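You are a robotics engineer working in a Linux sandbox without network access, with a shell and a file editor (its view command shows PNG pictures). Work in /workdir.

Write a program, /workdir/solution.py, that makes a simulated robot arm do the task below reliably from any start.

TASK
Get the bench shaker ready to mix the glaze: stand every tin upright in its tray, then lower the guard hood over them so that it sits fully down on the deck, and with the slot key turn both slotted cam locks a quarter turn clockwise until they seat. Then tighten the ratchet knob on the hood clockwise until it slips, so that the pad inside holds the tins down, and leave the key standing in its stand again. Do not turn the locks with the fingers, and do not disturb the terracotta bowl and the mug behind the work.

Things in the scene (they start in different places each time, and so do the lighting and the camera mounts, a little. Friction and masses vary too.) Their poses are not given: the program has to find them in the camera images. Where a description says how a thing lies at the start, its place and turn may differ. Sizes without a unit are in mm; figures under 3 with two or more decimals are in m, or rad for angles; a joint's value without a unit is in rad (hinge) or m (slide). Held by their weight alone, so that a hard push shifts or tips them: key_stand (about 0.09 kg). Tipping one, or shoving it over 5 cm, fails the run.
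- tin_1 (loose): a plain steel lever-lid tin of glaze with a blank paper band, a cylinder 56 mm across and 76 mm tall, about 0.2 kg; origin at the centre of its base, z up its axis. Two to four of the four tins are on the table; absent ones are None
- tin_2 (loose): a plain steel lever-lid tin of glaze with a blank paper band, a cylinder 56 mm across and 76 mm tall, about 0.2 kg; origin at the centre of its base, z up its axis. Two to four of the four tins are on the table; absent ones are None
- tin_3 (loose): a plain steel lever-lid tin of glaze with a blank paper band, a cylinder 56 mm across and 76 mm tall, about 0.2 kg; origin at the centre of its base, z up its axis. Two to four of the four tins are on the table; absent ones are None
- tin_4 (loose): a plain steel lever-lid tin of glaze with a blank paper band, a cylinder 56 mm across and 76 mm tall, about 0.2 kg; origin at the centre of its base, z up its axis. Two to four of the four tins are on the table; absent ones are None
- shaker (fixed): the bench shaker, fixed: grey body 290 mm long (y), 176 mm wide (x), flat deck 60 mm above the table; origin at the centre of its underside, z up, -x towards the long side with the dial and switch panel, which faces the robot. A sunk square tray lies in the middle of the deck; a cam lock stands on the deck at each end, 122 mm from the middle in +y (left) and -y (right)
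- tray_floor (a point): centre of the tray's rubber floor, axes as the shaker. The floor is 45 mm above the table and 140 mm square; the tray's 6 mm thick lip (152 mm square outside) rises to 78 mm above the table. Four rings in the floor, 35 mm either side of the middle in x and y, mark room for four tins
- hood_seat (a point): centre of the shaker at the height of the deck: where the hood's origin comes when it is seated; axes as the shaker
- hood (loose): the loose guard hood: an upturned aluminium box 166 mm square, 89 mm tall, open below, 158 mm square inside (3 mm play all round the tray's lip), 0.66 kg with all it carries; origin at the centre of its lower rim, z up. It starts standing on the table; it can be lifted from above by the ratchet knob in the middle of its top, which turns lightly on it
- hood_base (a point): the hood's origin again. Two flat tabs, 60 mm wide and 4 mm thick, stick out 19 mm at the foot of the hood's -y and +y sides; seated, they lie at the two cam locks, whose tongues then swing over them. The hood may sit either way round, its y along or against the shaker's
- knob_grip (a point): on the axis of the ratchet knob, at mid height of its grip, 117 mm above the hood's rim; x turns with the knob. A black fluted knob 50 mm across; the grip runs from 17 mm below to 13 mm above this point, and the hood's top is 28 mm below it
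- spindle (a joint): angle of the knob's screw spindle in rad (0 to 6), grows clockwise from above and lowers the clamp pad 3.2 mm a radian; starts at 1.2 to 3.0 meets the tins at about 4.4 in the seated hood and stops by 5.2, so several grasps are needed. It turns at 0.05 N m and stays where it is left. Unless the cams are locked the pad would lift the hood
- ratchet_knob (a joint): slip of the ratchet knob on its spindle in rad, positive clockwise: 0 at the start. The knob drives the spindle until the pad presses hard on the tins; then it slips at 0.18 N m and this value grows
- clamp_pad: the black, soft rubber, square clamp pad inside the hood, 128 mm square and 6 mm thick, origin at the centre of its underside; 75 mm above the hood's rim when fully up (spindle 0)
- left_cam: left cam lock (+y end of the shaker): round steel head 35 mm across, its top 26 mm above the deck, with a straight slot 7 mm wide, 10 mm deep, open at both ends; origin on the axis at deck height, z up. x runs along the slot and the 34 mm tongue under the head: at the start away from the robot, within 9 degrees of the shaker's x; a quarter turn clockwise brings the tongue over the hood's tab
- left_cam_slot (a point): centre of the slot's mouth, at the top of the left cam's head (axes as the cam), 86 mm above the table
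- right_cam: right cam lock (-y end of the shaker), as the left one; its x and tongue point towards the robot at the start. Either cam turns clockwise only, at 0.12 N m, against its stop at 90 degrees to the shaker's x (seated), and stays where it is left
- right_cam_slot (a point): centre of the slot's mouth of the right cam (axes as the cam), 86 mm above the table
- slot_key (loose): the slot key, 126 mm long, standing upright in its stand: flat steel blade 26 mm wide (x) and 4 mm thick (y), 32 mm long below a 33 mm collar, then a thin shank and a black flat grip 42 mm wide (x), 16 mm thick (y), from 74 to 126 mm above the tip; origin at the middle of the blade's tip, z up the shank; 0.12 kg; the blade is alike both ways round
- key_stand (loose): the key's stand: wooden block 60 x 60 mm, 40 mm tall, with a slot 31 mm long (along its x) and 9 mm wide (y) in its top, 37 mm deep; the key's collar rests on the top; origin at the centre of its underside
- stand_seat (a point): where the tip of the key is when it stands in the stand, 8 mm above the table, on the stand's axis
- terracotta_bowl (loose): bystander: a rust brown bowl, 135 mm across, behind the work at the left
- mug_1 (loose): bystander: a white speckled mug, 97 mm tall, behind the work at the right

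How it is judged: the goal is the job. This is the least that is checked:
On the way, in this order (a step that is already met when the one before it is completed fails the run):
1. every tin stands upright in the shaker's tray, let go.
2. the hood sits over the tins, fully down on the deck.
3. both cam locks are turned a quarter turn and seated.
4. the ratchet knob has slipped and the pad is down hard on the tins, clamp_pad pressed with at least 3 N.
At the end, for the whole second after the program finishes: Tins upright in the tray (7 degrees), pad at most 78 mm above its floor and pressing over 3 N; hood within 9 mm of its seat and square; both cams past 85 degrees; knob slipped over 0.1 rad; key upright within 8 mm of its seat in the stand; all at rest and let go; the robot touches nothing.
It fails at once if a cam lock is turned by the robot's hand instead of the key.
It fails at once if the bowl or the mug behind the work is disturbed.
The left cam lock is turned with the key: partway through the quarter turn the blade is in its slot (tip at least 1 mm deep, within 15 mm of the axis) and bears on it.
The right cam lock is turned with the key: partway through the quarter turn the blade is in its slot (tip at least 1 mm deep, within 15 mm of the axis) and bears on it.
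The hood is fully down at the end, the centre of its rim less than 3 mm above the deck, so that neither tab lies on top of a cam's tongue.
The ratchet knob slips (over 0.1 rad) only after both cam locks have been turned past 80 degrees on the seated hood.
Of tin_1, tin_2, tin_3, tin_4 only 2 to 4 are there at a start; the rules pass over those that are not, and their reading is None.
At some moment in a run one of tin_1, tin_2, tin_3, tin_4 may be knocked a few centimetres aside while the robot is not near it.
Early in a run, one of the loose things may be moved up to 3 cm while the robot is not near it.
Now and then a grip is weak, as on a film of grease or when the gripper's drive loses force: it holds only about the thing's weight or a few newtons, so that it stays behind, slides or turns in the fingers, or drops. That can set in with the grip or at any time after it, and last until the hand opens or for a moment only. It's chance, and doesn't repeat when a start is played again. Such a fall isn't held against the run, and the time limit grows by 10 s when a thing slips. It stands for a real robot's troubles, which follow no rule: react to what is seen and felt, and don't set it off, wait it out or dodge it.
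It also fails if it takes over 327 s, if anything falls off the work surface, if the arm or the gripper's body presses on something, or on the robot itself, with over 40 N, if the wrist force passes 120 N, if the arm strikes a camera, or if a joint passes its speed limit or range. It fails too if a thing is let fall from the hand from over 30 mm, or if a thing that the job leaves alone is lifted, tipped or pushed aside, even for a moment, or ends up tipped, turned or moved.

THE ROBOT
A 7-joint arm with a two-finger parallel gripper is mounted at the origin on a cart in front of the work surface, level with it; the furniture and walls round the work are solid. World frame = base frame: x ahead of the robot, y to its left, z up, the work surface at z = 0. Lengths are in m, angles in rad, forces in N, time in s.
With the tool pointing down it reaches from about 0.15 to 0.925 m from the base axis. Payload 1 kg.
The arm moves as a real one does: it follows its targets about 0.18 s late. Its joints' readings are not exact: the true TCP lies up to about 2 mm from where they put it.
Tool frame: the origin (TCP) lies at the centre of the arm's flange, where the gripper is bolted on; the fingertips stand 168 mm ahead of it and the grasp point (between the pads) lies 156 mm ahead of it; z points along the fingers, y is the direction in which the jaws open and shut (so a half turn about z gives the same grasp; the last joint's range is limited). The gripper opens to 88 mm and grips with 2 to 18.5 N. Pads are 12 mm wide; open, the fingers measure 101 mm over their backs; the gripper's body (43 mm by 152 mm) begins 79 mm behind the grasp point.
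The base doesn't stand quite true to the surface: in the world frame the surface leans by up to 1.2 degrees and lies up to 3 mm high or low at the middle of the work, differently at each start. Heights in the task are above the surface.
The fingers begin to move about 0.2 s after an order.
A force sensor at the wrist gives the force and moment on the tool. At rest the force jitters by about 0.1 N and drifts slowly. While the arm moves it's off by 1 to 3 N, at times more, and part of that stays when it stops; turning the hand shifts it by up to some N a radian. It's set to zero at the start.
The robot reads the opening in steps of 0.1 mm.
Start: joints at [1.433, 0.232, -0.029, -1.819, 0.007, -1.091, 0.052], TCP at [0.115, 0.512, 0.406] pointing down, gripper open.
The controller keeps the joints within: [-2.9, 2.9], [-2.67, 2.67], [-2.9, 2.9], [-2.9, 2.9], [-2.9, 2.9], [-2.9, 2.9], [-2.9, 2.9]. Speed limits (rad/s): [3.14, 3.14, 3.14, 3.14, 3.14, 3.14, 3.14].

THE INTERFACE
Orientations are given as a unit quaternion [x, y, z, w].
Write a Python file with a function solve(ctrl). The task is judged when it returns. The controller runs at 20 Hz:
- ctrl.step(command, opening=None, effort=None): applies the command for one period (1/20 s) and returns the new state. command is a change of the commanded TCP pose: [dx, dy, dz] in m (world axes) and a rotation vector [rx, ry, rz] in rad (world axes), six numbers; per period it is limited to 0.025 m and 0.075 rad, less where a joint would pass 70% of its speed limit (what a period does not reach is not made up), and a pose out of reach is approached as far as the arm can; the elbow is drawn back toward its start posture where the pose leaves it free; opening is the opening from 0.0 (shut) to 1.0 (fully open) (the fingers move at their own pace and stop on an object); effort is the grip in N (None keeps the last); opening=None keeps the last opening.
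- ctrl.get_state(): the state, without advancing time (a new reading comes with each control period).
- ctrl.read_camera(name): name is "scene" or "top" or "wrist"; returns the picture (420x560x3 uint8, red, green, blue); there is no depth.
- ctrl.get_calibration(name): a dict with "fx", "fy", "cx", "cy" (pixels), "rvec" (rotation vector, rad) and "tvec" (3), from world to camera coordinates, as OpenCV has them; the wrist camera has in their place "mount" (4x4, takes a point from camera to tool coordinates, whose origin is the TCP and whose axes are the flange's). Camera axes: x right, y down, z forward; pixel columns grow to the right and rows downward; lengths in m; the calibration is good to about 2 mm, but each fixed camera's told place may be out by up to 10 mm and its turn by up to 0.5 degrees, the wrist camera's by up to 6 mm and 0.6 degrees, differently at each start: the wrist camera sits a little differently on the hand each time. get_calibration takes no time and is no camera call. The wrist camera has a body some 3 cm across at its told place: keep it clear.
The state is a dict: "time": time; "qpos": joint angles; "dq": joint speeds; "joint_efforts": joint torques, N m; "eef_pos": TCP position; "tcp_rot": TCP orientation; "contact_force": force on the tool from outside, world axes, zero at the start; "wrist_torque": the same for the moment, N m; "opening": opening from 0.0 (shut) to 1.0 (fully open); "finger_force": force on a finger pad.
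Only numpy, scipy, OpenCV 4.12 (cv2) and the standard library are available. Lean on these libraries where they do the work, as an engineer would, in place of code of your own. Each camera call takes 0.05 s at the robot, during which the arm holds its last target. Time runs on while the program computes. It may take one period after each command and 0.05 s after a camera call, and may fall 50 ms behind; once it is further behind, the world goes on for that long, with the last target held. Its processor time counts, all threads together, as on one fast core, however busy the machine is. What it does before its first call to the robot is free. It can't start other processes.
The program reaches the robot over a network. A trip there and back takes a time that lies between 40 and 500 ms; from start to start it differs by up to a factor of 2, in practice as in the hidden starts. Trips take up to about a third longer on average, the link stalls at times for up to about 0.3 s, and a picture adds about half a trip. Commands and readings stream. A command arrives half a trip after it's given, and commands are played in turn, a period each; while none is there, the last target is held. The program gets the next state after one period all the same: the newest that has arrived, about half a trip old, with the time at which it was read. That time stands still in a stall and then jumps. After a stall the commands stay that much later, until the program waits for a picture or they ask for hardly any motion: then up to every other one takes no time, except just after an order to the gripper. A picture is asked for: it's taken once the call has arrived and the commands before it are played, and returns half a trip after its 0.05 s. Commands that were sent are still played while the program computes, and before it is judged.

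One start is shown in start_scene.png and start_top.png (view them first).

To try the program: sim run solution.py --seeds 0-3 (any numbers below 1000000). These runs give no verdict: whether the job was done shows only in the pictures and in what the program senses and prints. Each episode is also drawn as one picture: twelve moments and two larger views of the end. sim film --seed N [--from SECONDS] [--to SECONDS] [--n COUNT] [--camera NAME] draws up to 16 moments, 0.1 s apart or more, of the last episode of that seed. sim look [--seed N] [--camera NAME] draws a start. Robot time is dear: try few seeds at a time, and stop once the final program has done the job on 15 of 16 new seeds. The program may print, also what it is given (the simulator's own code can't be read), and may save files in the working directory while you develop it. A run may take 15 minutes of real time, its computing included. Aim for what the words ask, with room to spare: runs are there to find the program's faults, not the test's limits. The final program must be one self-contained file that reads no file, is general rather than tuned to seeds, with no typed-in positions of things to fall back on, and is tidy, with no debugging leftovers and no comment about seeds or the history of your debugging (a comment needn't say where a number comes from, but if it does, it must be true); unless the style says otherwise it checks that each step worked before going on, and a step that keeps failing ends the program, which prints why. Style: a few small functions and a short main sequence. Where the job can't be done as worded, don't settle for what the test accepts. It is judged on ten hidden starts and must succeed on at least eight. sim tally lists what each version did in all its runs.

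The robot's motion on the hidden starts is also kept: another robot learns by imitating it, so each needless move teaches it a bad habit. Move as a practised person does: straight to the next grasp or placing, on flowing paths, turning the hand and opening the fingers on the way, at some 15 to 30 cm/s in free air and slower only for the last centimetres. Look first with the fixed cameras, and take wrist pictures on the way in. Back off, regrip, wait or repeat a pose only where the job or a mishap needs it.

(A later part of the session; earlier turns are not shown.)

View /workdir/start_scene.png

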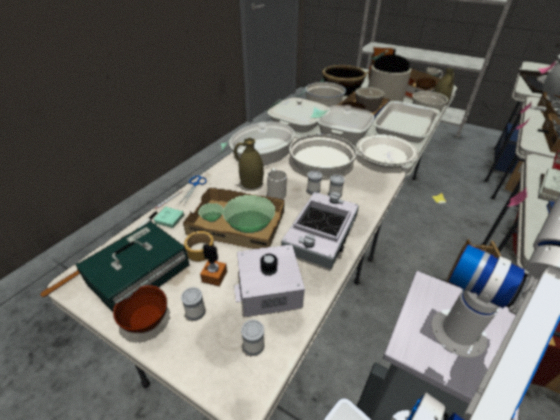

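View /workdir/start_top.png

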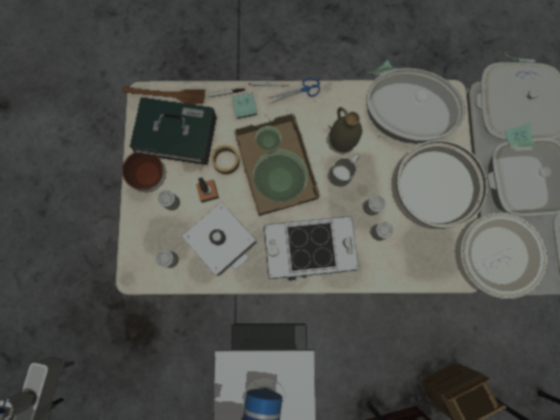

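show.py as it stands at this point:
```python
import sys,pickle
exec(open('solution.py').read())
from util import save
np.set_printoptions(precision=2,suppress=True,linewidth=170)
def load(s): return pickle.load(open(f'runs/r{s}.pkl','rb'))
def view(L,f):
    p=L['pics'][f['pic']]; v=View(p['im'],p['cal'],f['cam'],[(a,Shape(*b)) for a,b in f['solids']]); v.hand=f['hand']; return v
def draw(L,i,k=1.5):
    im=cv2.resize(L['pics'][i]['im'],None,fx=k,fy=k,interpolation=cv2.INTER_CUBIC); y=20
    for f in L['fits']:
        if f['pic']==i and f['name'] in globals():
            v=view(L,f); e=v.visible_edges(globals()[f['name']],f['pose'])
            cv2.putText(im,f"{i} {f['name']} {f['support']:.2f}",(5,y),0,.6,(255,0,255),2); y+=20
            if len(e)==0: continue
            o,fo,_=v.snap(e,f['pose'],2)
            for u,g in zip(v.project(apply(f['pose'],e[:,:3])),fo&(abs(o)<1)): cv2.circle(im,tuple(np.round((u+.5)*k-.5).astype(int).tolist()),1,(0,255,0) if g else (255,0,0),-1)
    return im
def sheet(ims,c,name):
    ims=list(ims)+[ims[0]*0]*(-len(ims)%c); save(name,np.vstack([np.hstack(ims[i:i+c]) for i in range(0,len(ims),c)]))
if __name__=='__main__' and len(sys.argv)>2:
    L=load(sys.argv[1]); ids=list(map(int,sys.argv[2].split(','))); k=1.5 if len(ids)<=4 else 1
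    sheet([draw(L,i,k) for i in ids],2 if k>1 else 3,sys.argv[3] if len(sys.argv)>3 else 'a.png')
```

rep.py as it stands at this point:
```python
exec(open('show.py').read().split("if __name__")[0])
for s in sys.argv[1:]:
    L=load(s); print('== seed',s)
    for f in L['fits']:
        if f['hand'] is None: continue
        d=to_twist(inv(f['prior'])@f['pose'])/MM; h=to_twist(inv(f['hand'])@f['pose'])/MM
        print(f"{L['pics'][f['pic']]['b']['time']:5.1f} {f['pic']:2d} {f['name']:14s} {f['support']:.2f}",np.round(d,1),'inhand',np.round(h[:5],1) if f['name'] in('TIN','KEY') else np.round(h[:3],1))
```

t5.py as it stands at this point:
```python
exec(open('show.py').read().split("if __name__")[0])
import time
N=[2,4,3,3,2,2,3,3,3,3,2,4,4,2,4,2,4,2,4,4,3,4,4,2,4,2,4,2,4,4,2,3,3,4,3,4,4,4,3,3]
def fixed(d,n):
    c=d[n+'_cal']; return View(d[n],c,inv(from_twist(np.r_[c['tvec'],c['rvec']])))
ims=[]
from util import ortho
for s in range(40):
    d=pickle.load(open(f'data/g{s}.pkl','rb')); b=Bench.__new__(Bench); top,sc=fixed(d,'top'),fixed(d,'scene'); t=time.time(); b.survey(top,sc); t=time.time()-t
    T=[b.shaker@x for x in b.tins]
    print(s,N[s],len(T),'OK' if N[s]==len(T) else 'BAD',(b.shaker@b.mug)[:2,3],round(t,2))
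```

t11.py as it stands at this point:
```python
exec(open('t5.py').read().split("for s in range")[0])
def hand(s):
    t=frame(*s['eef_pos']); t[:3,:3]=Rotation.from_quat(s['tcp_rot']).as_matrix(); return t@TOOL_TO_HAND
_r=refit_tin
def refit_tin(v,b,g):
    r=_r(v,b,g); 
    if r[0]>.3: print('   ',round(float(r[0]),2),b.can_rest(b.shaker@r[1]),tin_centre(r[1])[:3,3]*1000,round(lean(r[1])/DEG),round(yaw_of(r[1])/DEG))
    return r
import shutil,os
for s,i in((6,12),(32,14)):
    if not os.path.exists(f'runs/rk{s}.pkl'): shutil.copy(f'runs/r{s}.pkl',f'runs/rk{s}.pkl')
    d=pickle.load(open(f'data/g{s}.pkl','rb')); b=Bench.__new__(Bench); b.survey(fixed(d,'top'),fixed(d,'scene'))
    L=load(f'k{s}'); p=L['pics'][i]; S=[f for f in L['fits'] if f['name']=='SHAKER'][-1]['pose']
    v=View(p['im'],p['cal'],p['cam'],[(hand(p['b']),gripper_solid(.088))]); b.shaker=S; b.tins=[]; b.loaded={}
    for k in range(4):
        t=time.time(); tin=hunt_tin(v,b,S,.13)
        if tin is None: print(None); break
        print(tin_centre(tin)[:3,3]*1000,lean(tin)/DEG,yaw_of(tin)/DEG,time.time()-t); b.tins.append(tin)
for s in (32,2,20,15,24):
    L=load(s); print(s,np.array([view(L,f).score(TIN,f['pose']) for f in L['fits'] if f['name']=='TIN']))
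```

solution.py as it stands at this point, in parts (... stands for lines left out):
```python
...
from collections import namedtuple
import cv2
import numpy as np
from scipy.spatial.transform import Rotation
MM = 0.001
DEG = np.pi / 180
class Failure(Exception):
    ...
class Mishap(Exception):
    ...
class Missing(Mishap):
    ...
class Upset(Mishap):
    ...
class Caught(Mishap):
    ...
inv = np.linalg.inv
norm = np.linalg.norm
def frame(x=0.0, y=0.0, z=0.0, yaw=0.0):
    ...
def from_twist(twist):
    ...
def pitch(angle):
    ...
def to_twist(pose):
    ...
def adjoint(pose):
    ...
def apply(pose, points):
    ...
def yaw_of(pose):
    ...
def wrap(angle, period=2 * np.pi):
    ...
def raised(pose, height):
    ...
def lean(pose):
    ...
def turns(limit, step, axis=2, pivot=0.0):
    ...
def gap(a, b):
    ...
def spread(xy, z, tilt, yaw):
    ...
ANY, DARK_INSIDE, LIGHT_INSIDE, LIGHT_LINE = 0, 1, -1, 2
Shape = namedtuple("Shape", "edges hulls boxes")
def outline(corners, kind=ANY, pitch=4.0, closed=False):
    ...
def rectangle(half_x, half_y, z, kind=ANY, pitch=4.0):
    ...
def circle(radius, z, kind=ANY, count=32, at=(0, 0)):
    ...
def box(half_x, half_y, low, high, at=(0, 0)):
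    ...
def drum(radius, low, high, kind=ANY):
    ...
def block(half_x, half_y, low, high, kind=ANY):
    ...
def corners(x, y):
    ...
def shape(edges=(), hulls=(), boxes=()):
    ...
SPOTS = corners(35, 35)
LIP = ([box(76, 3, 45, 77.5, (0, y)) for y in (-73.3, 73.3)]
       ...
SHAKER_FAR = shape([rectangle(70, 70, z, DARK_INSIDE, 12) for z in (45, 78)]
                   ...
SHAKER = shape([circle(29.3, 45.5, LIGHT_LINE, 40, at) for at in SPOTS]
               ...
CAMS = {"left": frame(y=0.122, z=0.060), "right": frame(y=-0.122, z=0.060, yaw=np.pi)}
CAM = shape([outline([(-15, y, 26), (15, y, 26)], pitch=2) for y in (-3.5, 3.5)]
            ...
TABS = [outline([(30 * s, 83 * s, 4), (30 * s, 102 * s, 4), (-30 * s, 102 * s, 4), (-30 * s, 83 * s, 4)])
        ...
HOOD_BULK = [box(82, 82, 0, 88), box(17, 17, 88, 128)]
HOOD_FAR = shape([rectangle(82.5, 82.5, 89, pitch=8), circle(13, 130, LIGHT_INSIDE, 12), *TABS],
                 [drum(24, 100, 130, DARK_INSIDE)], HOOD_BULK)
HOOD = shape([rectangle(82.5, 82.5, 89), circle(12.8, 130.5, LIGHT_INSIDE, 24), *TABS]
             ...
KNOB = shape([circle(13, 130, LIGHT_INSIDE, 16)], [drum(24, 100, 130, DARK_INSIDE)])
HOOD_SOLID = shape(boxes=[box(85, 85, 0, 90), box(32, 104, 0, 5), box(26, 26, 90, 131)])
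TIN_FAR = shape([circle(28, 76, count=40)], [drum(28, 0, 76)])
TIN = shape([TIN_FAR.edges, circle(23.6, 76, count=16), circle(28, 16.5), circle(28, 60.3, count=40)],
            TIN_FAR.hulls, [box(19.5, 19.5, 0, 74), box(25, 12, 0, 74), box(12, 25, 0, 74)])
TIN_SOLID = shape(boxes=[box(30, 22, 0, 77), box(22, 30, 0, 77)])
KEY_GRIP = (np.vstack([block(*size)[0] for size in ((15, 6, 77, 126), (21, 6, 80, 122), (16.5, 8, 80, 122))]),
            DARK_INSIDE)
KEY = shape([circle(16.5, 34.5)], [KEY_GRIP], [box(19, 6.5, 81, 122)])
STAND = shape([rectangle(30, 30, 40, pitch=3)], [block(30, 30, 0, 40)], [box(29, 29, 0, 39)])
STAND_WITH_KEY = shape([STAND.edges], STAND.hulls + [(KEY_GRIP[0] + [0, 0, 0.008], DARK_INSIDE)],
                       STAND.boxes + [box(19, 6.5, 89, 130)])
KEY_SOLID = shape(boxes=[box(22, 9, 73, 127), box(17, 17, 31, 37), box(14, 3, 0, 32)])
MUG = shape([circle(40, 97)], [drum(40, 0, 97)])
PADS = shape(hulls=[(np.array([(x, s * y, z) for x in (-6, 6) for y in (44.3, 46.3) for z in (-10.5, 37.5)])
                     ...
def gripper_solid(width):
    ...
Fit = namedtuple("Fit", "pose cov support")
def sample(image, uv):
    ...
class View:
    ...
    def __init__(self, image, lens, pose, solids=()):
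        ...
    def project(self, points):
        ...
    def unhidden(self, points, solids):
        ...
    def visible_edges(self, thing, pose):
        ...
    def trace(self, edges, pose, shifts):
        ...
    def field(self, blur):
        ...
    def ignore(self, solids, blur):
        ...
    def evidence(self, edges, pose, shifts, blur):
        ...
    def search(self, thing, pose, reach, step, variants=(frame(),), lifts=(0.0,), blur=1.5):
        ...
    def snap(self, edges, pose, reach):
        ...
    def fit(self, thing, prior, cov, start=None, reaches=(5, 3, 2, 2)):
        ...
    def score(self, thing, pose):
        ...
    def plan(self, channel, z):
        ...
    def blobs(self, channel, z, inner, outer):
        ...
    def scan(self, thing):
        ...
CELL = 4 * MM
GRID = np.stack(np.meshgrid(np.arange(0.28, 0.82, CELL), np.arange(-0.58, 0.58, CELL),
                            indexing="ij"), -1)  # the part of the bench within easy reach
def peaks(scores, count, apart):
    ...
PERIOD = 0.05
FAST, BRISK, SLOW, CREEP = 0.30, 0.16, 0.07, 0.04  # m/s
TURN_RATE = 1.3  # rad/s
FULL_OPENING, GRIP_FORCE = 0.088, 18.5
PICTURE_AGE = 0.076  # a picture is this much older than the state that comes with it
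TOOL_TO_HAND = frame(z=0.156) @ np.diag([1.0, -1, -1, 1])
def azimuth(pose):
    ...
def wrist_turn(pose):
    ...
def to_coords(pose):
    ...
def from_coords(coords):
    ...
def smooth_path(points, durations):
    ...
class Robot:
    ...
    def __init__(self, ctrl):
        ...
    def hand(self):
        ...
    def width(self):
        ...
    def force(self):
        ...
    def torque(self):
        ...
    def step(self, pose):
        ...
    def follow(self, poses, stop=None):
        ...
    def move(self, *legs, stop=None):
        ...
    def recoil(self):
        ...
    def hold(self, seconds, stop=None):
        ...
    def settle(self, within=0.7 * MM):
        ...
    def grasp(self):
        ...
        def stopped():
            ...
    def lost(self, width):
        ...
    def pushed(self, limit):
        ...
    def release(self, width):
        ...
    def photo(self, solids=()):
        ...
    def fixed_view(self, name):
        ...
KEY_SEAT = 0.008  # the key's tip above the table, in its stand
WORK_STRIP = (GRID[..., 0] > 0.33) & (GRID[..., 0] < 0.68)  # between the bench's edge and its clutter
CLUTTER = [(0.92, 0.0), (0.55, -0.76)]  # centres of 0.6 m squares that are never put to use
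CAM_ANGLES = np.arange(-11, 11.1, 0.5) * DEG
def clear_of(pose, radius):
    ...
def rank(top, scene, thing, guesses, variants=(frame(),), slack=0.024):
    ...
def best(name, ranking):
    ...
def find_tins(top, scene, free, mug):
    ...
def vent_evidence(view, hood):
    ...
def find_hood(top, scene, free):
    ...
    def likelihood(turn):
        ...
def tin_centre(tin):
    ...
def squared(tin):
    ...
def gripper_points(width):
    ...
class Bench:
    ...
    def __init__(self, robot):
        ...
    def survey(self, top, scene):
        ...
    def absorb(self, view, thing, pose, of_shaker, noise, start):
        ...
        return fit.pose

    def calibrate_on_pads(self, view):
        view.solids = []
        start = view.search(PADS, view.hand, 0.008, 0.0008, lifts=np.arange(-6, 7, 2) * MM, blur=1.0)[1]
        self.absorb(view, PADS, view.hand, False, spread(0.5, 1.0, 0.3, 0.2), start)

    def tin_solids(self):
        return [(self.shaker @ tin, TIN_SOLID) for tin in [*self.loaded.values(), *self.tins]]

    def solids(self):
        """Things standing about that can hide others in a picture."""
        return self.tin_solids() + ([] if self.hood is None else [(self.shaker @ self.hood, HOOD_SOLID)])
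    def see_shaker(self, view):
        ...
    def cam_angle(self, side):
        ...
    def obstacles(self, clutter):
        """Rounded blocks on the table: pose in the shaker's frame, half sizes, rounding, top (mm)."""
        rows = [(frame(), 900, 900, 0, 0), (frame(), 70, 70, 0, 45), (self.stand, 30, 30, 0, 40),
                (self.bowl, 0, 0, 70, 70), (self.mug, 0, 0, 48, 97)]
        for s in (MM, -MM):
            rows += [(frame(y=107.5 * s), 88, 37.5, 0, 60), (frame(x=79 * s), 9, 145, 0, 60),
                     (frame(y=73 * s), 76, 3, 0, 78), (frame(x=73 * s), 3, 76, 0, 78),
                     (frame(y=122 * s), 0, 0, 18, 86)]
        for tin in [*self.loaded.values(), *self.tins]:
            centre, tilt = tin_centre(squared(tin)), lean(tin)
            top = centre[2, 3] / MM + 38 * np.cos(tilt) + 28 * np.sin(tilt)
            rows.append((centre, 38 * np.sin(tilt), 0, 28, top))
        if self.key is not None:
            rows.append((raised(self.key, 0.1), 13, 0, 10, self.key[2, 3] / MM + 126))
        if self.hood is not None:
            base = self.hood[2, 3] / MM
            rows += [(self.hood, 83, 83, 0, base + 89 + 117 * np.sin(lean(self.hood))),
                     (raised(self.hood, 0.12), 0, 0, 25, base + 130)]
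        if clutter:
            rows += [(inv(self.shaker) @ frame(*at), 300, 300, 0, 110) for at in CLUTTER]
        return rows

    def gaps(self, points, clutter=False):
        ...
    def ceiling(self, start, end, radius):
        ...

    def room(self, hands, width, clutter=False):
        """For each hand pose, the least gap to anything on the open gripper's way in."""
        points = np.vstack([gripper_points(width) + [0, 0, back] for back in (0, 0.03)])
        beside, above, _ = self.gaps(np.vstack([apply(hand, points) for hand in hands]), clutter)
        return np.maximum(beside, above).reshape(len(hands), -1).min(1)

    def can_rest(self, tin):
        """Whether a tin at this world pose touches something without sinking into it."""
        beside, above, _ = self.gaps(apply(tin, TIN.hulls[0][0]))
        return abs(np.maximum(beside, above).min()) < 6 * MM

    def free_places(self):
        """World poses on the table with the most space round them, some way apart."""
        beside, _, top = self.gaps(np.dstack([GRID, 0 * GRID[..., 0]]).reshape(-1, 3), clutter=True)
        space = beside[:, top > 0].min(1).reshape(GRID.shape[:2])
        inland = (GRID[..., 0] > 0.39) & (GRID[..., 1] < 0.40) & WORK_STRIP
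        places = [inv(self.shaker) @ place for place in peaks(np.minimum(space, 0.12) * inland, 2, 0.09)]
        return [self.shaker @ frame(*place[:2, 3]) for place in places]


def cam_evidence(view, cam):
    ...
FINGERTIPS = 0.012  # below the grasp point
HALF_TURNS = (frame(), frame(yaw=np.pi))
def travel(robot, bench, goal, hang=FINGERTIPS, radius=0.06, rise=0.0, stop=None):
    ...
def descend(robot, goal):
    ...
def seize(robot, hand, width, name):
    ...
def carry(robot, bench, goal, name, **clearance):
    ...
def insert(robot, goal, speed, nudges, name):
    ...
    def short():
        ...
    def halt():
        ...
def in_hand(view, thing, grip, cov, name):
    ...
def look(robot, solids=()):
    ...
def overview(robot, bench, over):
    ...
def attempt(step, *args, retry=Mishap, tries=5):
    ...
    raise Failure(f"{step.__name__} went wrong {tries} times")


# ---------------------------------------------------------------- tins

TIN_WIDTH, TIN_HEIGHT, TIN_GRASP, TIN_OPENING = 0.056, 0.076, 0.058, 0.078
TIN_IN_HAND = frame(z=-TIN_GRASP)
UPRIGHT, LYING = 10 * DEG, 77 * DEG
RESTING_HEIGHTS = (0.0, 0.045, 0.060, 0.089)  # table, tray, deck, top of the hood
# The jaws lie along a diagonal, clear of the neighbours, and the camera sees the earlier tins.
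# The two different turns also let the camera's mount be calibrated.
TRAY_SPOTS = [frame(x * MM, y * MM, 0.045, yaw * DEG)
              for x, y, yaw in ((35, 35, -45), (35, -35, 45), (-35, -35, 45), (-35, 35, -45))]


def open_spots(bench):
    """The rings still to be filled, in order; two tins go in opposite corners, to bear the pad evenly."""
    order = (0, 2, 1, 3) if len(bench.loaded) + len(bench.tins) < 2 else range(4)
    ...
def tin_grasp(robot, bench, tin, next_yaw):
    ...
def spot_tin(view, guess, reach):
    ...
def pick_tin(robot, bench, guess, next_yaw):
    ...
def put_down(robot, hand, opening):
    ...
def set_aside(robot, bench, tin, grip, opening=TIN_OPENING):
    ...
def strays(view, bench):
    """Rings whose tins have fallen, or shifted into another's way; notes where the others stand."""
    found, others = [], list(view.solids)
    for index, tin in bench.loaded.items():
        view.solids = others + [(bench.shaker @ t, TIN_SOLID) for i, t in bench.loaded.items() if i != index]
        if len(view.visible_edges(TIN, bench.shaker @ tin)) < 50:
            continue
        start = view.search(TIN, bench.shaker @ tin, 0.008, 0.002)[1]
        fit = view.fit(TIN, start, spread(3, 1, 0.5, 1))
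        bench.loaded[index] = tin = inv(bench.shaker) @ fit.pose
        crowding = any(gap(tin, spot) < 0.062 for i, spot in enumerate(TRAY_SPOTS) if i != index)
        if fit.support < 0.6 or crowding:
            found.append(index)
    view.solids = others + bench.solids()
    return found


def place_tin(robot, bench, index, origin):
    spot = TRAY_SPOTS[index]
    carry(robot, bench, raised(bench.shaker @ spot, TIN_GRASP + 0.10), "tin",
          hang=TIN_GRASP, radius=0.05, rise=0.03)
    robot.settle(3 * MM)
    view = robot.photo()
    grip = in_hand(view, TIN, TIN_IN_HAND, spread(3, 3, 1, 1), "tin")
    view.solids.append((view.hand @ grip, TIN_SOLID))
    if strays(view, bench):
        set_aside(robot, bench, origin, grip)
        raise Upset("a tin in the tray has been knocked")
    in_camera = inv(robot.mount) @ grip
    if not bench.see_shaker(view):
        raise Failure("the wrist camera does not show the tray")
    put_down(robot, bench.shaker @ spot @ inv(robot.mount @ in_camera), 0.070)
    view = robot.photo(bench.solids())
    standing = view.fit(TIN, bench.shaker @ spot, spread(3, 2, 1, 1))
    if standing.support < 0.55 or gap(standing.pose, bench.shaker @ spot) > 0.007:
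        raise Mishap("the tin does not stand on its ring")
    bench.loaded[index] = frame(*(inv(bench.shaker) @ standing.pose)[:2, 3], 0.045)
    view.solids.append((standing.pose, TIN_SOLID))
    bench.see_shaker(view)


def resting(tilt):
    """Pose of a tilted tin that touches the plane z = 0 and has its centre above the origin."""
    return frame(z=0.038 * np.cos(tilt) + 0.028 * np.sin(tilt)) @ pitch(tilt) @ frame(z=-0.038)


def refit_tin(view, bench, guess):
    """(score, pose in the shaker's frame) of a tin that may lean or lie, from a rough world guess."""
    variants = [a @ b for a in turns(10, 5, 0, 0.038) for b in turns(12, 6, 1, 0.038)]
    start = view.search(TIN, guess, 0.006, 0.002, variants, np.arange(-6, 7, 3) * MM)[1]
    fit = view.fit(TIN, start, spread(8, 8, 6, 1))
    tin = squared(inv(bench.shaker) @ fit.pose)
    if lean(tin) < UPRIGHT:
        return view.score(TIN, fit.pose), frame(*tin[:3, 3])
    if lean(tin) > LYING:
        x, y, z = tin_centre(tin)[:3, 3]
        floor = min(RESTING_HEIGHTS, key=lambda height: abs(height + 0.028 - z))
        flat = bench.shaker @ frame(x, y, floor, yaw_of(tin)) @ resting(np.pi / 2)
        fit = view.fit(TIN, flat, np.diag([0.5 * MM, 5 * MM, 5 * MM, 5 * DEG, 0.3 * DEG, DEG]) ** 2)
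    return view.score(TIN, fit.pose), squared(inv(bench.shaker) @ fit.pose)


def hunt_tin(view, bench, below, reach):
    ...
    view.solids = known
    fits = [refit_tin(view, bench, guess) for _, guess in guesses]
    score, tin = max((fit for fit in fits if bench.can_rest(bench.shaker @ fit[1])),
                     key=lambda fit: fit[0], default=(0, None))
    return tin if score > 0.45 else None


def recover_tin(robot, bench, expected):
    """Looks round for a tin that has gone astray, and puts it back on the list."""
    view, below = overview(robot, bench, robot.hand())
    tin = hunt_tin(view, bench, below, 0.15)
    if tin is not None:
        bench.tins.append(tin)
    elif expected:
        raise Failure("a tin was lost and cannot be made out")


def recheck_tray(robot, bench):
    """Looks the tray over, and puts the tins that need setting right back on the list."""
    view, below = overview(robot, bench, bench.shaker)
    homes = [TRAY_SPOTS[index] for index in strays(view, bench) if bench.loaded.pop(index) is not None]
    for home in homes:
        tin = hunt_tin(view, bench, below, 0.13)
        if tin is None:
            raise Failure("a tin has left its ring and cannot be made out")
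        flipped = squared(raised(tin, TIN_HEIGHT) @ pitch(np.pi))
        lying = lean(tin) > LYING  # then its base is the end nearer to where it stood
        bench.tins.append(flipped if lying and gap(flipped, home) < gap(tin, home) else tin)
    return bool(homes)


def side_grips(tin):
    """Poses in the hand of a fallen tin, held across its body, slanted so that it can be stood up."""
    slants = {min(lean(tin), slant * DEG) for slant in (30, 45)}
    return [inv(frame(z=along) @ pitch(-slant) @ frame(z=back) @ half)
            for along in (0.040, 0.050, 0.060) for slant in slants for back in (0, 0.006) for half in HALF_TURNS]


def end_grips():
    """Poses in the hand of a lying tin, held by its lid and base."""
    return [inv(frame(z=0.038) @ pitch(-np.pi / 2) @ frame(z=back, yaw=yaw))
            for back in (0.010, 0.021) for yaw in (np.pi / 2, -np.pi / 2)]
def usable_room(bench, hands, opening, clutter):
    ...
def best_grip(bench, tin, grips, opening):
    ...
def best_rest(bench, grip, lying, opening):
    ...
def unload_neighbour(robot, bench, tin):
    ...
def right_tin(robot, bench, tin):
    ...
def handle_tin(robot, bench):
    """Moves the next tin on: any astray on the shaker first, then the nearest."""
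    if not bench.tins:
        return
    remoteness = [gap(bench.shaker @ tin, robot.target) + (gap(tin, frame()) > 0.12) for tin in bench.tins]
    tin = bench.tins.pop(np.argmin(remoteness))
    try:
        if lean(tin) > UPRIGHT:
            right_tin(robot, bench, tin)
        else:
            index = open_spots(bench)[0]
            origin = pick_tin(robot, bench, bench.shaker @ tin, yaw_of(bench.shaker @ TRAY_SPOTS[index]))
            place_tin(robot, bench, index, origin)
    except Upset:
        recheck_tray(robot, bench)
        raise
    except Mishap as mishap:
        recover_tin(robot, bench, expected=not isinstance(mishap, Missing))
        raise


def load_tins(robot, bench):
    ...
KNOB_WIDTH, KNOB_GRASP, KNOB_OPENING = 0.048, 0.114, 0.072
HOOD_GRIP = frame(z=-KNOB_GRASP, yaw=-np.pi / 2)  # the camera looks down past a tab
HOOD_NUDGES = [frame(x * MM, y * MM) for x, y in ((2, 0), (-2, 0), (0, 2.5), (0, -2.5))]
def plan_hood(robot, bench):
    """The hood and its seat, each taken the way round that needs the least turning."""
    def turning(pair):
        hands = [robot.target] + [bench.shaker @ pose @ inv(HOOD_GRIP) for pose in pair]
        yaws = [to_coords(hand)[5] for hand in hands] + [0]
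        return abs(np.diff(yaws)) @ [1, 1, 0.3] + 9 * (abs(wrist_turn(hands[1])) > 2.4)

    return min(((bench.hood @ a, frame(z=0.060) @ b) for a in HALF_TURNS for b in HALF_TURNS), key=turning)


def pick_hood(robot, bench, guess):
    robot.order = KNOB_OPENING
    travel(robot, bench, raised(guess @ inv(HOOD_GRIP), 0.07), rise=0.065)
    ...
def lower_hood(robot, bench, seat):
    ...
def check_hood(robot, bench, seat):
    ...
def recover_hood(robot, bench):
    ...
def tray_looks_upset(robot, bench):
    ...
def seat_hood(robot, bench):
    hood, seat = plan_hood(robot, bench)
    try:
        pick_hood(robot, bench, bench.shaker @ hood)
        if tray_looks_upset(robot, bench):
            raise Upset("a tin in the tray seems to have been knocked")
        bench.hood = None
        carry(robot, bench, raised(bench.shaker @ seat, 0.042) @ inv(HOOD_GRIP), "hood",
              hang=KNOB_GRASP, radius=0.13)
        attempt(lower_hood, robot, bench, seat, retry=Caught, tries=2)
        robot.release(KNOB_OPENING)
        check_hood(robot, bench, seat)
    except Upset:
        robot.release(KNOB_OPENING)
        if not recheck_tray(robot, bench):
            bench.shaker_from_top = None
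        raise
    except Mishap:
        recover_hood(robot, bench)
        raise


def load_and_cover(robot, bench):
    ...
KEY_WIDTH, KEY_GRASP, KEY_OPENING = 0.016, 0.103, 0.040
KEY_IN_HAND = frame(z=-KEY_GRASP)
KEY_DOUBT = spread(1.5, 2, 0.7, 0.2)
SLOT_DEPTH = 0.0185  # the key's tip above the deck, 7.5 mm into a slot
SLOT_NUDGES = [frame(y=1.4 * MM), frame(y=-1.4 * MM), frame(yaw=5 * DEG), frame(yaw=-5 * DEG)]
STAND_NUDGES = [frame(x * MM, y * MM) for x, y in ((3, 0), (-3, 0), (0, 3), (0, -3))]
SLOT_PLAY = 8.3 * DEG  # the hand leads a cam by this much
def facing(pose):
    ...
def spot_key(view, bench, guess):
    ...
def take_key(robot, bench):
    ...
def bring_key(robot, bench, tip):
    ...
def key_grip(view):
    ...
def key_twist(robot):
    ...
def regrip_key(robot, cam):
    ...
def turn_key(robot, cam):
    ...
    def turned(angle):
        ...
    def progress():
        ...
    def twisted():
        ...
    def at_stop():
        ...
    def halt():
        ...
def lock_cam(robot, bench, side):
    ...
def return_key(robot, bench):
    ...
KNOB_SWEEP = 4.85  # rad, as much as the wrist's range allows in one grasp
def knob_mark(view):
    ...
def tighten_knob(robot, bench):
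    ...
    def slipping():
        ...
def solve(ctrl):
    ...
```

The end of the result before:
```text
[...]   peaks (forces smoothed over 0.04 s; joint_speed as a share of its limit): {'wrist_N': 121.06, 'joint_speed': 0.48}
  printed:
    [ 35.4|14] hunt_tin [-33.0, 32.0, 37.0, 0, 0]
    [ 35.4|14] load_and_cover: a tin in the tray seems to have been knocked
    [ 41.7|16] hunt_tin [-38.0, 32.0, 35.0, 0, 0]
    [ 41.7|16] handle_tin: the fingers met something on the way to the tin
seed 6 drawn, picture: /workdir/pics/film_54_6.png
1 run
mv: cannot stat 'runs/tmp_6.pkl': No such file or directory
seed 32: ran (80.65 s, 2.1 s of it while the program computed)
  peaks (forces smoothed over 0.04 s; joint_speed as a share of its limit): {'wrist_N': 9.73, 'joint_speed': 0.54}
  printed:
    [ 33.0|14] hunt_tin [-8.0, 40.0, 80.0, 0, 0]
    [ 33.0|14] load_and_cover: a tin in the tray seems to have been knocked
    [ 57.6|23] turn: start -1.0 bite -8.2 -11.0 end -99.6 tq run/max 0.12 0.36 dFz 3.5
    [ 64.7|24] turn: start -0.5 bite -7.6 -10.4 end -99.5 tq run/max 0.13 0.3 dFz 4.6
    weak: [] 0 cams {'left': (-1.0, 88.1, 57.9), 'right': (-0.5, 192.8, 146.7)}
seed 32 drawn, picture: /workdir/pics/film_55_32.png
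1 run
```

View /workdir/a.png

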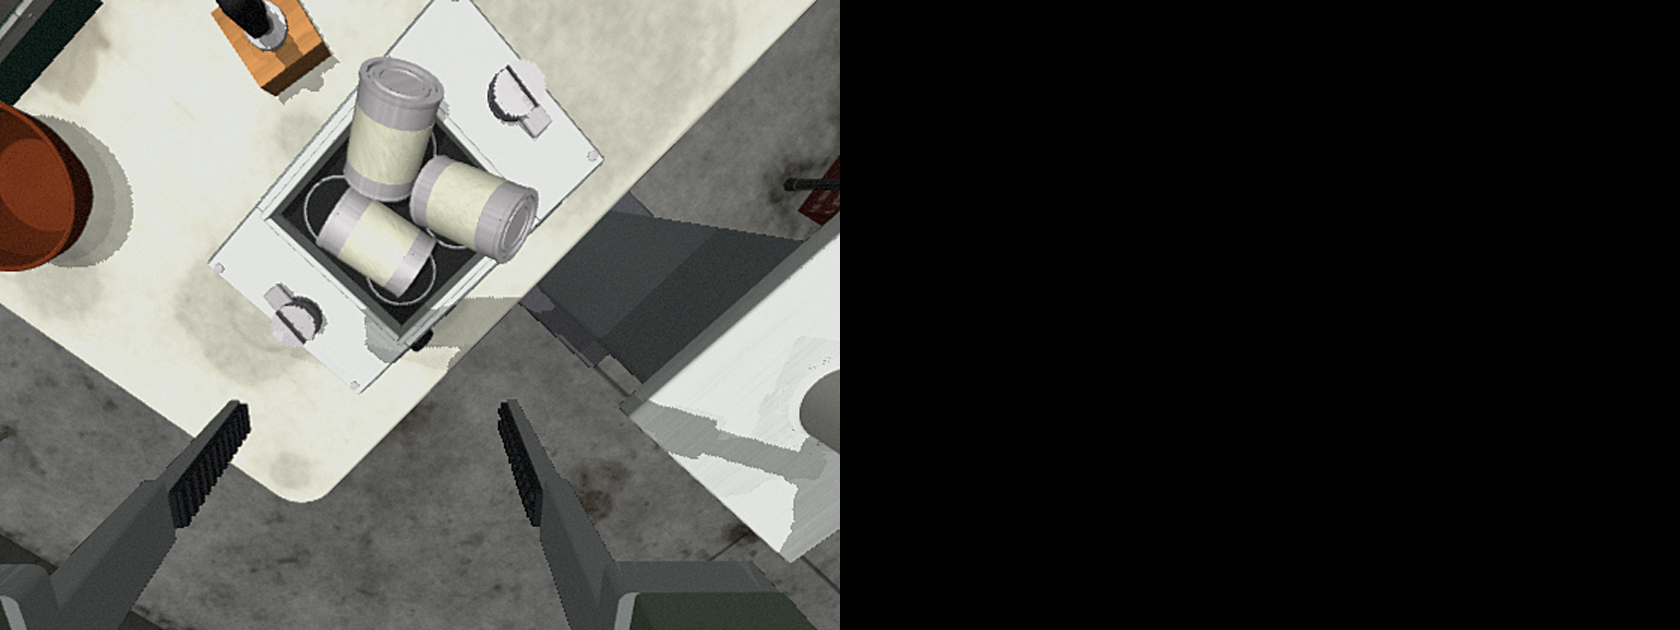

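```bash
cd /workdir && python3 show.py k32 14,13 a.png; python3 rep.py k32 | tail -32
```

View /workdir/a.png

```text
 23.0 10 TIN            0.87 [ -0.4  -1.6  -0.8 -17.9  -2.2   1.1] inhand [  48.3  -49.5 -159.8  -18.2    6. ]
 23.0 10 SHAKER         0.94 [ 0.2 -0.2 -0.   0.1 -0.2 -0.5] inhand [  49.4    0.6 -204. ]
 24.6 11 TIN            0.88 [ 0.2  0.1 -0.8 -0.1 -5.6  5. ] inhand [  0.1   0.2 -59.2  -1.   -6.2]
 24.6 11 SHAKER         0.85 [ 0.1  0.2  0.2  0.3  0.1 -0.2] inhand [  49.7    0.5 -103.1]
 27.0 12 HOOD           0.96 [-0.5  1.1 -1.1  8.   0.1 -8.1] inhand [   1.5    1.5 -186.4]
 31.4 14 TIN            0.47 [ -0.7  -0.8  -0.3  -2.1 -11.7  -0.3] inhand [  16.9   49.  -225.6  -18.1  -22.4]
 31.4 14 TIN            0.85 [ -1.   -0.6   0.5 -18.   15.2 -17.9] inhand [  49.4   -9.8 -225.6  -38.7    1.8]
 31.4 14 TIN            0.84 [ 0.8 -0.1 -0.5 -5.3 -4.8 -0.3] inhand [  -6.4  -48.7 -225.9   -3.5   -5.5]
 31.4 14 TIN            0.97 [  1.5   0.    2.6  -7.4 -11.8   0.7] inhand [ -30.6   26.7 -228.8   -3.4  -12.9]
 31.4 14 TIN            0.87 [  3.3   4.1   0.4  50.2 -44.4  -8.2] inhand [ -48.6   32.3 -223.6   68.7  284. ]
 31.4 14 TIN            0.74 [  3.    0.4   5.3  12.5 -72.5   0.3] inhand [ -67.6   38.2 -210.8  134.2  601. ]
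 31.4 14 TIN            0.80 [-20.7  -2.1   2.5 -13.6  32.5   0. ] inhand [   34.3    27.6  -226.7 -1286.7   630.2]
 31.4 14 TIN            0.72 [-1.7 -2.1 -0.9  0.2 53.4 -0.4] inhand [ -29.6   34.8 -242.7 -485.6 1463.6]
 31.4 14 TIN            0.61 [ 0.   0.7 -0.7  0.7 -3.5 -0. ] inhand [ -30.6   34.8 -242.4 -499.9 1509.6]
 34.0 15 TIN            0.96 [-0.3  0.2  1.4 -0.8 -2.4 -2.3] inhand [  -1.3    0.3 -153.7    0.2   -1.3]
 36.9 16 TIN            0.94 [-0.1  0.   0.6 -1.3 -2.7  4. ] inhand [ -0.1   0.  -57.4  -1.3  -2.7]
 36.9 16 TIN            0.85 [-0.2 -0.3 -0.2 -6.2  1.   0.7] inhand [  51.5  -50.6 -158.3  -44.5   -3.9]
 36.9 16 TIN            0.85 [-0.5 -0.1 -0.7 -2.1 -1.7  0.7] inhand [   1.6  -97.4 -159.2   -3.7   -9.7]
 36.9 16 SHAKER         0.94 [ 0.4 -0.  -0.1 -0.  -0.7  0.3] inhand [   1.6  -47.8 -203.1]
 38.6 17 TIN            0.91 [ 0.3  0.5 -0.5  3.7 -4.4  1.9] inhand [ -0.5   0.3 -58.7   1.5  -5.3]
 38.6 17 SHAKER         0.94 [ 0.1  0.  -0.1  0.2 -0.2  0.2] inhand [  -0.6  -49.7 -103.2]
 40.7 18 HOOD           0.96 [ 0.2  0.3 -0.1  2.4 -1.   9.4] inhand [  -0.7    0.8 -184.8]
 45.5 20 HOOD           0.90 [-0.3 -0.5 -0.  -0.   2.1  2.6] inhand [  -0.5    0.3 -114. ]
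 45.5 20 SHAKER         0.90 [ 0.1 -0.3 -0.  -0.2  0.   0.2] inhand [   0.2    0.1 -216. ]
 47.5 21 HOOD           0.89 [-0.6  1.2 -0.3  7.7  1.  -1.3] inhand [  -0.2   -0.7 -114.5]
 50.0 22 STAND_WITH_KEY 0.98 [  0.7   1.2  -0.2   0.3  -3.4 -42. ] inhand [   3.4   -4.2 -182.4]
 54.1 23 KEY            0.84 [ 0.7  0.2  1.2  5.4 -4.6 -0.4] inhand [   0.7    0.2 -101.8    5.4   -4.6]
 61.2 24 KEY            0.88 [ 0.3  0.1  1.1  3.5 -3.1  0.2] inhand [   0.3    0.1 -101.9    3.5   -3.1]
 68.9 25 KEY            0.90 [ 0.   0.1  0.6  2.8 -1.3  0.4] inhand [   0.     0.1 -102.4    2.8   -1.3]
 68.9 25 STAND          0.99 [0.  0.1 0.2 0.  0.8 1. ] inhand [   0.     0.4 -158.2]
 70.6 26 KEY            0.88 [ 0.1 -0.   0.1 -0.5 -3.7 -0.7] inhand [   0.1    0.2 -102.2   -0.2   -4.2]
 73.9 27 HOOD           0.92 [-0.4 -0.1 -0.2 -2.9  0.3  1.9] inhand [   0.5    0.6 -166.2]
```

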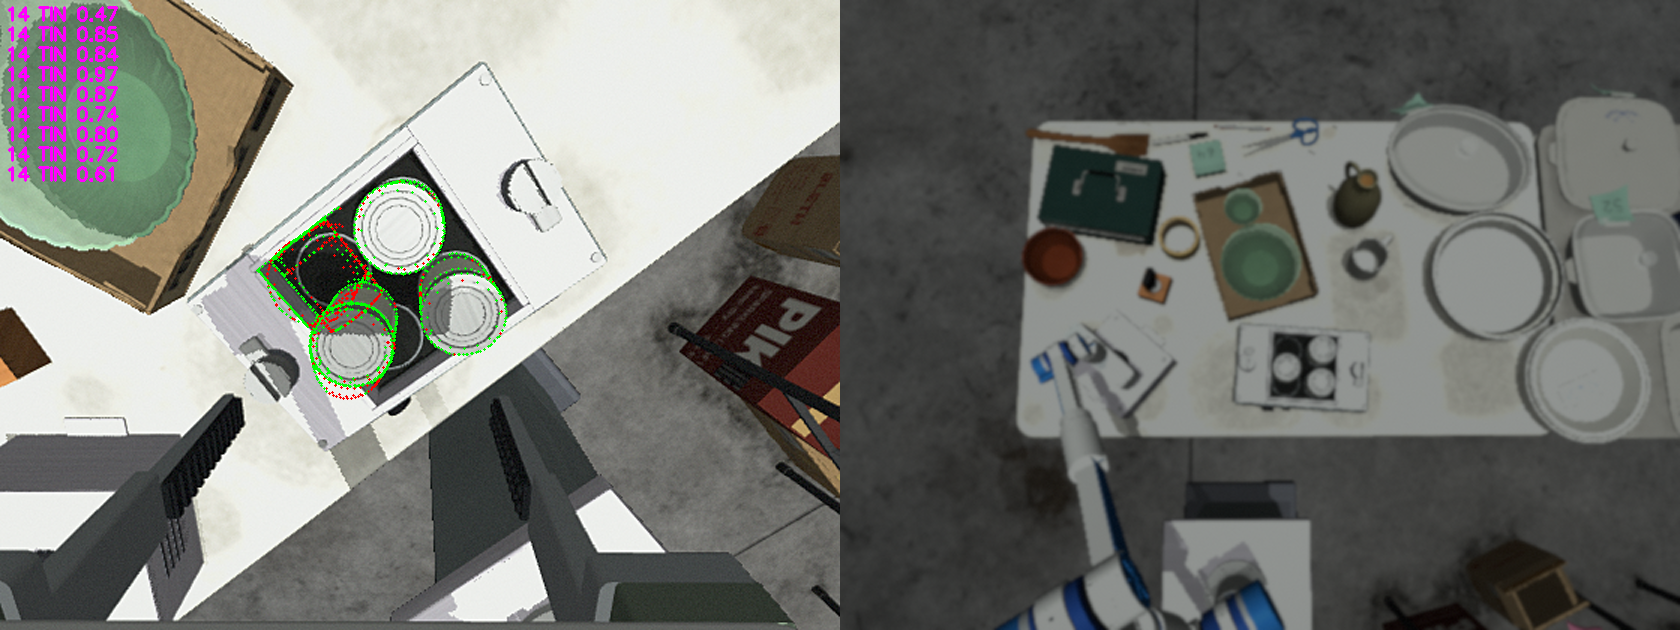

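```bash
cd /workdir && python3 - <<'E'
import re
p=open('p4.py').read()
a=p.index('def refit_tin'); b=p.index('def recover_tin')
p=p[:a]+'''def tin_score(view, tin):
    """How well a view bears out a tin at a world pose; edges round a patch of dark tray do not count."""
    core = apply(tin, drum(16, 10, 70)[0])
    seen = core[view.unhidden(core, view.solids)]
    if len(seen) < len(core) / 2:
        return 0.0
    return view.score(TIN, tin) * np.mean(sample(view.grey, view.project(seen[None])) > 55)


def refit_tin(view, bench, guess):
    """(score, pose in the shaker's frame) of a tin that may lean or lie, from a rough world guess."""
    variants = [a @ b for a in turns(10, 5, 0, 0.038) for b in turns(12, 6, 1, 0.038)]
    start = view.search(TIN, guess, 0.006, 0.002, variants, np.arange(-6, 7, 3) * MM)[1]
    pose = view.fit(TIN, start, spread(8, 8, 6, 1)).pose
    tin = squared(inv(bench.shaker) @ pose)
    if lean(tin) < UPRIGHT:
        x, y, z = raised(tin, TIN_HEIGHT)[:3, 3]
        upright = bench.shaker @ frame(x, y, nearest_floor(z - TIN_HEIGHT))
        pose = view.fit(TIN, view.search(TIN, upright, 0.008, 0.002)[1], spread(3, 0.5, 0.2, 1)).pose
    elif lean(tin) > LYING:
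        x, y, z = tin_centre(tin)[:3, 3]
        flat = bench.shaker @ frame(x, y, nearest_floor(z - TIN_WIDTH / 2), yaw_of(tin)) @ resting(np.pi / 2)
        pose = view.fit(TIN, flat, np.diag([0.5 * MM, 5 * MM, 5 * MM, 5 * DEG, 0.3 * DEG, DEG]) ** 2).pose
    return tin_score(view, pose), squared(inv(bench.shaker) @ pose)


def hunt_tin(view, bench, below, reach):
    """Pose in the shaker's frame of a tin that is on no list, however it rests, or None."""
    known, view.solids = view.solids[:1] + bench.tin_solids(), []
    view.ignore(known, 2.5)
    guesses = []
    for tilt in (0, 25, 40, 55, 68, 90):
        ways = [turn @ resting(tilt * DEG) for turn in turns(180 if tilt else 0, 15)]
        floors = [TRAY_FLOOR] if 0 < tilt < 90 else FLOORS
        guesses += [view.search(TIN, raised(below, floor), reach, 0.005, ways, blur=2.5)[1] for floor in floors]
    view.solids = known
    fits = [refit_tin(view, bench, guess) for guess in guesses]
    fits = [(score, tin) for score, tin in fits if score > 0.5 and bench.can_rest(tin)]
    return max(fits, key=lambda fit: fit[0])[1] if fits else None


'''+p[b:]
p=p.replace('''def resting(tilt):''','''def nearest_floor(z):
    return min(FLOORS, key=lambda floor: abs(floor - z))


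def resting(tilt):''')
p=p.replace('''RESTING_HEIGHTS = (0.0, 0.045, 0.060, 0.089)  # table, tray, deck, top of the hood''','''TRAY_FLOOR, DECK = 0.045, 0.060
FLOORS = (0.0, TRAY_FLOOR, DECK, 0.089)  # the last is the top of the hood, standing on the table''')
p=p.replace('UPRIGHT, LYING = 10 * DEG','UPRIGHT, LYING = 16 * DEG')
p=p.replace('frame(x * MM, y * MM, 0.045, yaw * DEG)','frame(x * MM, y * MM, TRAY_FLOOR, yaw * DEG)').replace('[:2, 3], 0.045)','[:2, 3], TRAY_FLOOR)').replace('frame(z=0.060) @ b','frame(z=DECK) @ b')
a=p.index('def recheck_tray'); b=p.index('def side_grips')
p=p[:a]+'''def recheck_tray(robot, bench):
    """Looks the tray over, and puts the tins that need setting right back on the list."""
    view, below = overview(robot, bench, bench.shaker)
    moved = strays(view, bench)
    for index in moved:
        del bench.loaded[index]
    for index in moved:
        tin, home = hunt_tin(view, bench, below, 0.13), TRAY_SPOTS[index]
        if tin is None:
            raise Failure("a tin has left its ring and cannot be made out")
        flipped = squared(raised(tin, TIN_HEIGHT) @ pitch(np.pi))
        if lean(tin) < UPRIGHT and abs(tin[2, 3] - TRAY_FLOOR) < 5 * MM and not bench.tins:
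            bench.loaded[index] = tin  # off its ring, but in no other tin's way
        elif lean(tin) > LYING and gap(flipped, home) < gap(tin, home):
            bench.tins.append(flipped)  # the base of a lying tin is the end nearer to where it stood
        else:
            bench.tins.append(tin)


'''+p[b:]
p=p.replace('''        if not recheck_tray(robot, bench):
            bench.shaker_from_top = None
        raise''','''        recheck_tray(robot, bench)
        if not bench.tins:  # the closer look overrules the top camera from here on
            bench.shaker_from_top = None
        raise''')
p=p.replace('''        if fit.support < 0.6 or crowding:''','''        if fit.support < 0.6 or tin_score(view, fit.pose) < 0.35 or crowding:''')
open('p4.py','w').write(p)

p=open('p3.py').read()
a=p.index('        for tin in [*self.loaded.values(), *self.tins]:\n            centre'); b=p.index('        if self.key is not None:\n            rows')
blk=p[a:b]; p=p[:a]+p[b:]
p=p.replace('''for at in CLUTTER]
        return rows''','''for at in CLUTTER]
'''+blk+'''        return rows''')
p=p.replace('[*self.loaded.values(), *self.tins]','self.all_tins()')
p=p.replace('''    def tin_solids(self):''','''    def all_tins(self):
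        return [*self.loaded.values(), *self.tins]

    def tin_solids(self):''')
a=p.index('    def can_rest'); b=p.index('    def free_places')
p=p[:a]+'''    def can_rest(self, tin):
        """Whether a tin at this pose is borne by something, and sunk into nothing."""
        others = [norm((tin_centre(other) - tin_centre(tin))[:3, 3]) for other in self.all_tins()]
        beside, above, _ = self.gaps(apply(self.shaker @ tin, TIN.hulls[0][0]))
        clear = np.maximum(beside, above).min(0)
        return (clear.min() < 6 * MM and clear[:len(clear) - len(others)].min() > -6 * MM
                and min(others, default=1) > 0.048)

'''+p[b:]
p=p.replace('''half sizes, rounding, top (mm)."""''','''half sizes, rounding, top (mm).

        The tins come last.
        """''')
open('p3.py','w').write(p)
E
cat p0.py p1.py p2.py p3.py p4.py > solution.py; sed -i 's/b.can_rest(b.shaker@r\[1\])/b.can_rest(r[1])/; s/view(L,f).score(TIN,f\[.pose.\])/tin_score(view(L,f),f["pose"])/' t11.py; python3 t11.py; python3 t5.py | grep -c OK
```

```text
    0.58 False [-18.52 -34.78  38.1 ] 0 33
    0.36 False [132.19 -24.    82.93] 0 -115
    0.41 False [-17.3  -37.   126.93] 0 77
    0.53 False [-18.81  21.95  98.58] 25 -40
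    0.67 True [ 43.79 -37.84  87.59] 53 -64
    0.66 True [-35.82 -43.1   87.12] 54 -157
    0.67 True [-35.82 -43.09  87.17] 54 -157
    0.51 True [-1.95 26.77 72.92] 90 -169
    0.33 True [-23.4  -39.63  87.73] 90 18
[ 43.79 -37.84  87.59] 53.49549787104453 -63.920451970576735 2.0525095462799072
    0.37 False [-18.22 -34.42  38.12] 0 -49
    0.31 False [130.88 -23.42  58.21] 18 -13
    0.41 True [-17.35 -36.9  126.97] 0 56
    0.45 True [  1.28  29.35 105.94] 20 -156
    0.34 True [-27.92  32.29 101.08] 30 -48
    0.65 True [-35.74 -43.05  87.51] 54 -157
    0.65 True [-35.72 -43.03  87.57] 54 -157
    0.57 True [-1.87 26.6  73.04] 90 -170
[-35.72 -43.03  87.57] 53.98974104098861 -157.06041639058586 2.1037306785583496
    0.31 False [130.88 -23.42  58.21] 18 -13
    0.32 False [129.39 -23.61  97.84] 0 -130
    0.45 True [  1.28  29.35 105.94] 20 -156
    0.34 True [-27.92  32.29 101.08] 30 -48
    0.41 True [-7.13 31.75 91.48] 43 -147
    0.45 False [-8.28 32.   79.23] 53 -159
    0.67 True [-1.85 26.57 73.05] 90 -170
[-1.85 26.57 73.05] 90.05020846392833 -169.63999748651077 2.3726627826690674
    0.31 False [130.88 -23.42  58.21] 18 -13
    0.32 False [129.39 -23.61  97.84] 0 -130
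    0.38 True [ 28.29  89.8  112.4 ] 51 -167
    0.52 False [-34.7   30.25  81.97] 74 89
None
    0.7 False [ 36.75 -37.08  38.09] 0 109
    0.88 True [ 34.66 -33.68  82.71] 0 -64
    0.88 True [ 34.66 -33.68  82.71] 0 -64
    0.85 True [ 36.83 -36.88  97.71] 0 88
    0.82 True [ 36.78 -36.96  82.69] 0 101
    0.52 True [ 39.46 -20.74  89.67] 28 -107
    0.43 True [ 39.1  -16.11  97.5 ] 42 -101
    0.38 False [ 33.97 -32.94  28.35] 90 -90
    0.31 True [ 41.78 -31.38  88.27] 90 -90
    0.31 True [ 41.77 -31.38  88.28] 90 -90
    0.3 False [ 29.27 -37.11 117.14] 90 0
[ 34.66 -33.68  82.71] 0.2805466225104665 -63.597733120526996 1.9659419059753418
    0.56 False [-17.01  51.56  38.14] 0 1
    0.76 True [-8.65 39.78 82.49] 0 180
    0.76 True [-8.66 39.81 82.47] 0 178
    0.49 False [ -9.87  17.81 134.03] 22 -34
    0.72 True [-34.57 -34.41  82.78] 0 96
    0.71 False [-18.17  50.12  86.3 ] 27 -49
    0.48 False [-27.03  56.64  90.71] 43 -40
    0.36 False [-63.75 -30.72  27.88] 90 -82
    0.3 True [-35.81 -31.43  88.41] 90 -90
    0.35 False [ 29.57  24.92 117.18] 90 -1
[-8.66 39.81 82.47] 0.11579964795296366 178.11139397041615 2.25224232673645
    0.44 False [-31.85 -34.65  38.13] 0 -108
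    0.72 True [-34.59 -34.4   82.77] 0 95
    0.63 True [-31.11 -30.54 102.85] 19 -34
    0.49 True [-16.81 -41.11 126.69] 0 80
    0.72 True [-34.57 -34.41  82.78] 0 96
    0.49 False [-51.61 -37.63  81.41] 31 17
    0.46 False [-53.37 -19.73  78.29] 42 -37
    0.62 False [-25.14  27.71  88.2 ] 69 -180
    0.36 False [-63.75 -30.72  27.88] 90 -82
    0.3 True [-35.81 -31.43  88.41] 90 -90
[-34.57 -34.41  82.78] 0.19547121472060988 95.60476098083579 2.218251943588257
    0.4 False [98.37 22.58 71.89] 36 -95
    0.36 False [95.65 26.31 76.01] 45 -88
    0.66 False [-29.41  36.38  76.96] 70 -180
None
32 [0.76 0.78 0.76 0.69 0.79 0.78 0.75 0.77 0.8  0.86 0.84 0.71 0.03 0.81 0.72 0.77 0.76 0.58 0.37 0.29 0.3  0.82 0.83 0.89 0.68 0.78]
2 [0.66 0.54 0.74 0.66 0.74 0.65 0.67 0.71 0.66 0.52]
20 [0.66 0.78 0.76 0.73 0.76 0.72 0.75 0.69 0.78]
15 [0.72 0.74 0.64 0.67 0.74 0.73]
24 [0.69 0.53 0.7  0.7  0.78 0.77 0.79 0.73 0.73 0.77 0.73 0.76 0.75]
40
```

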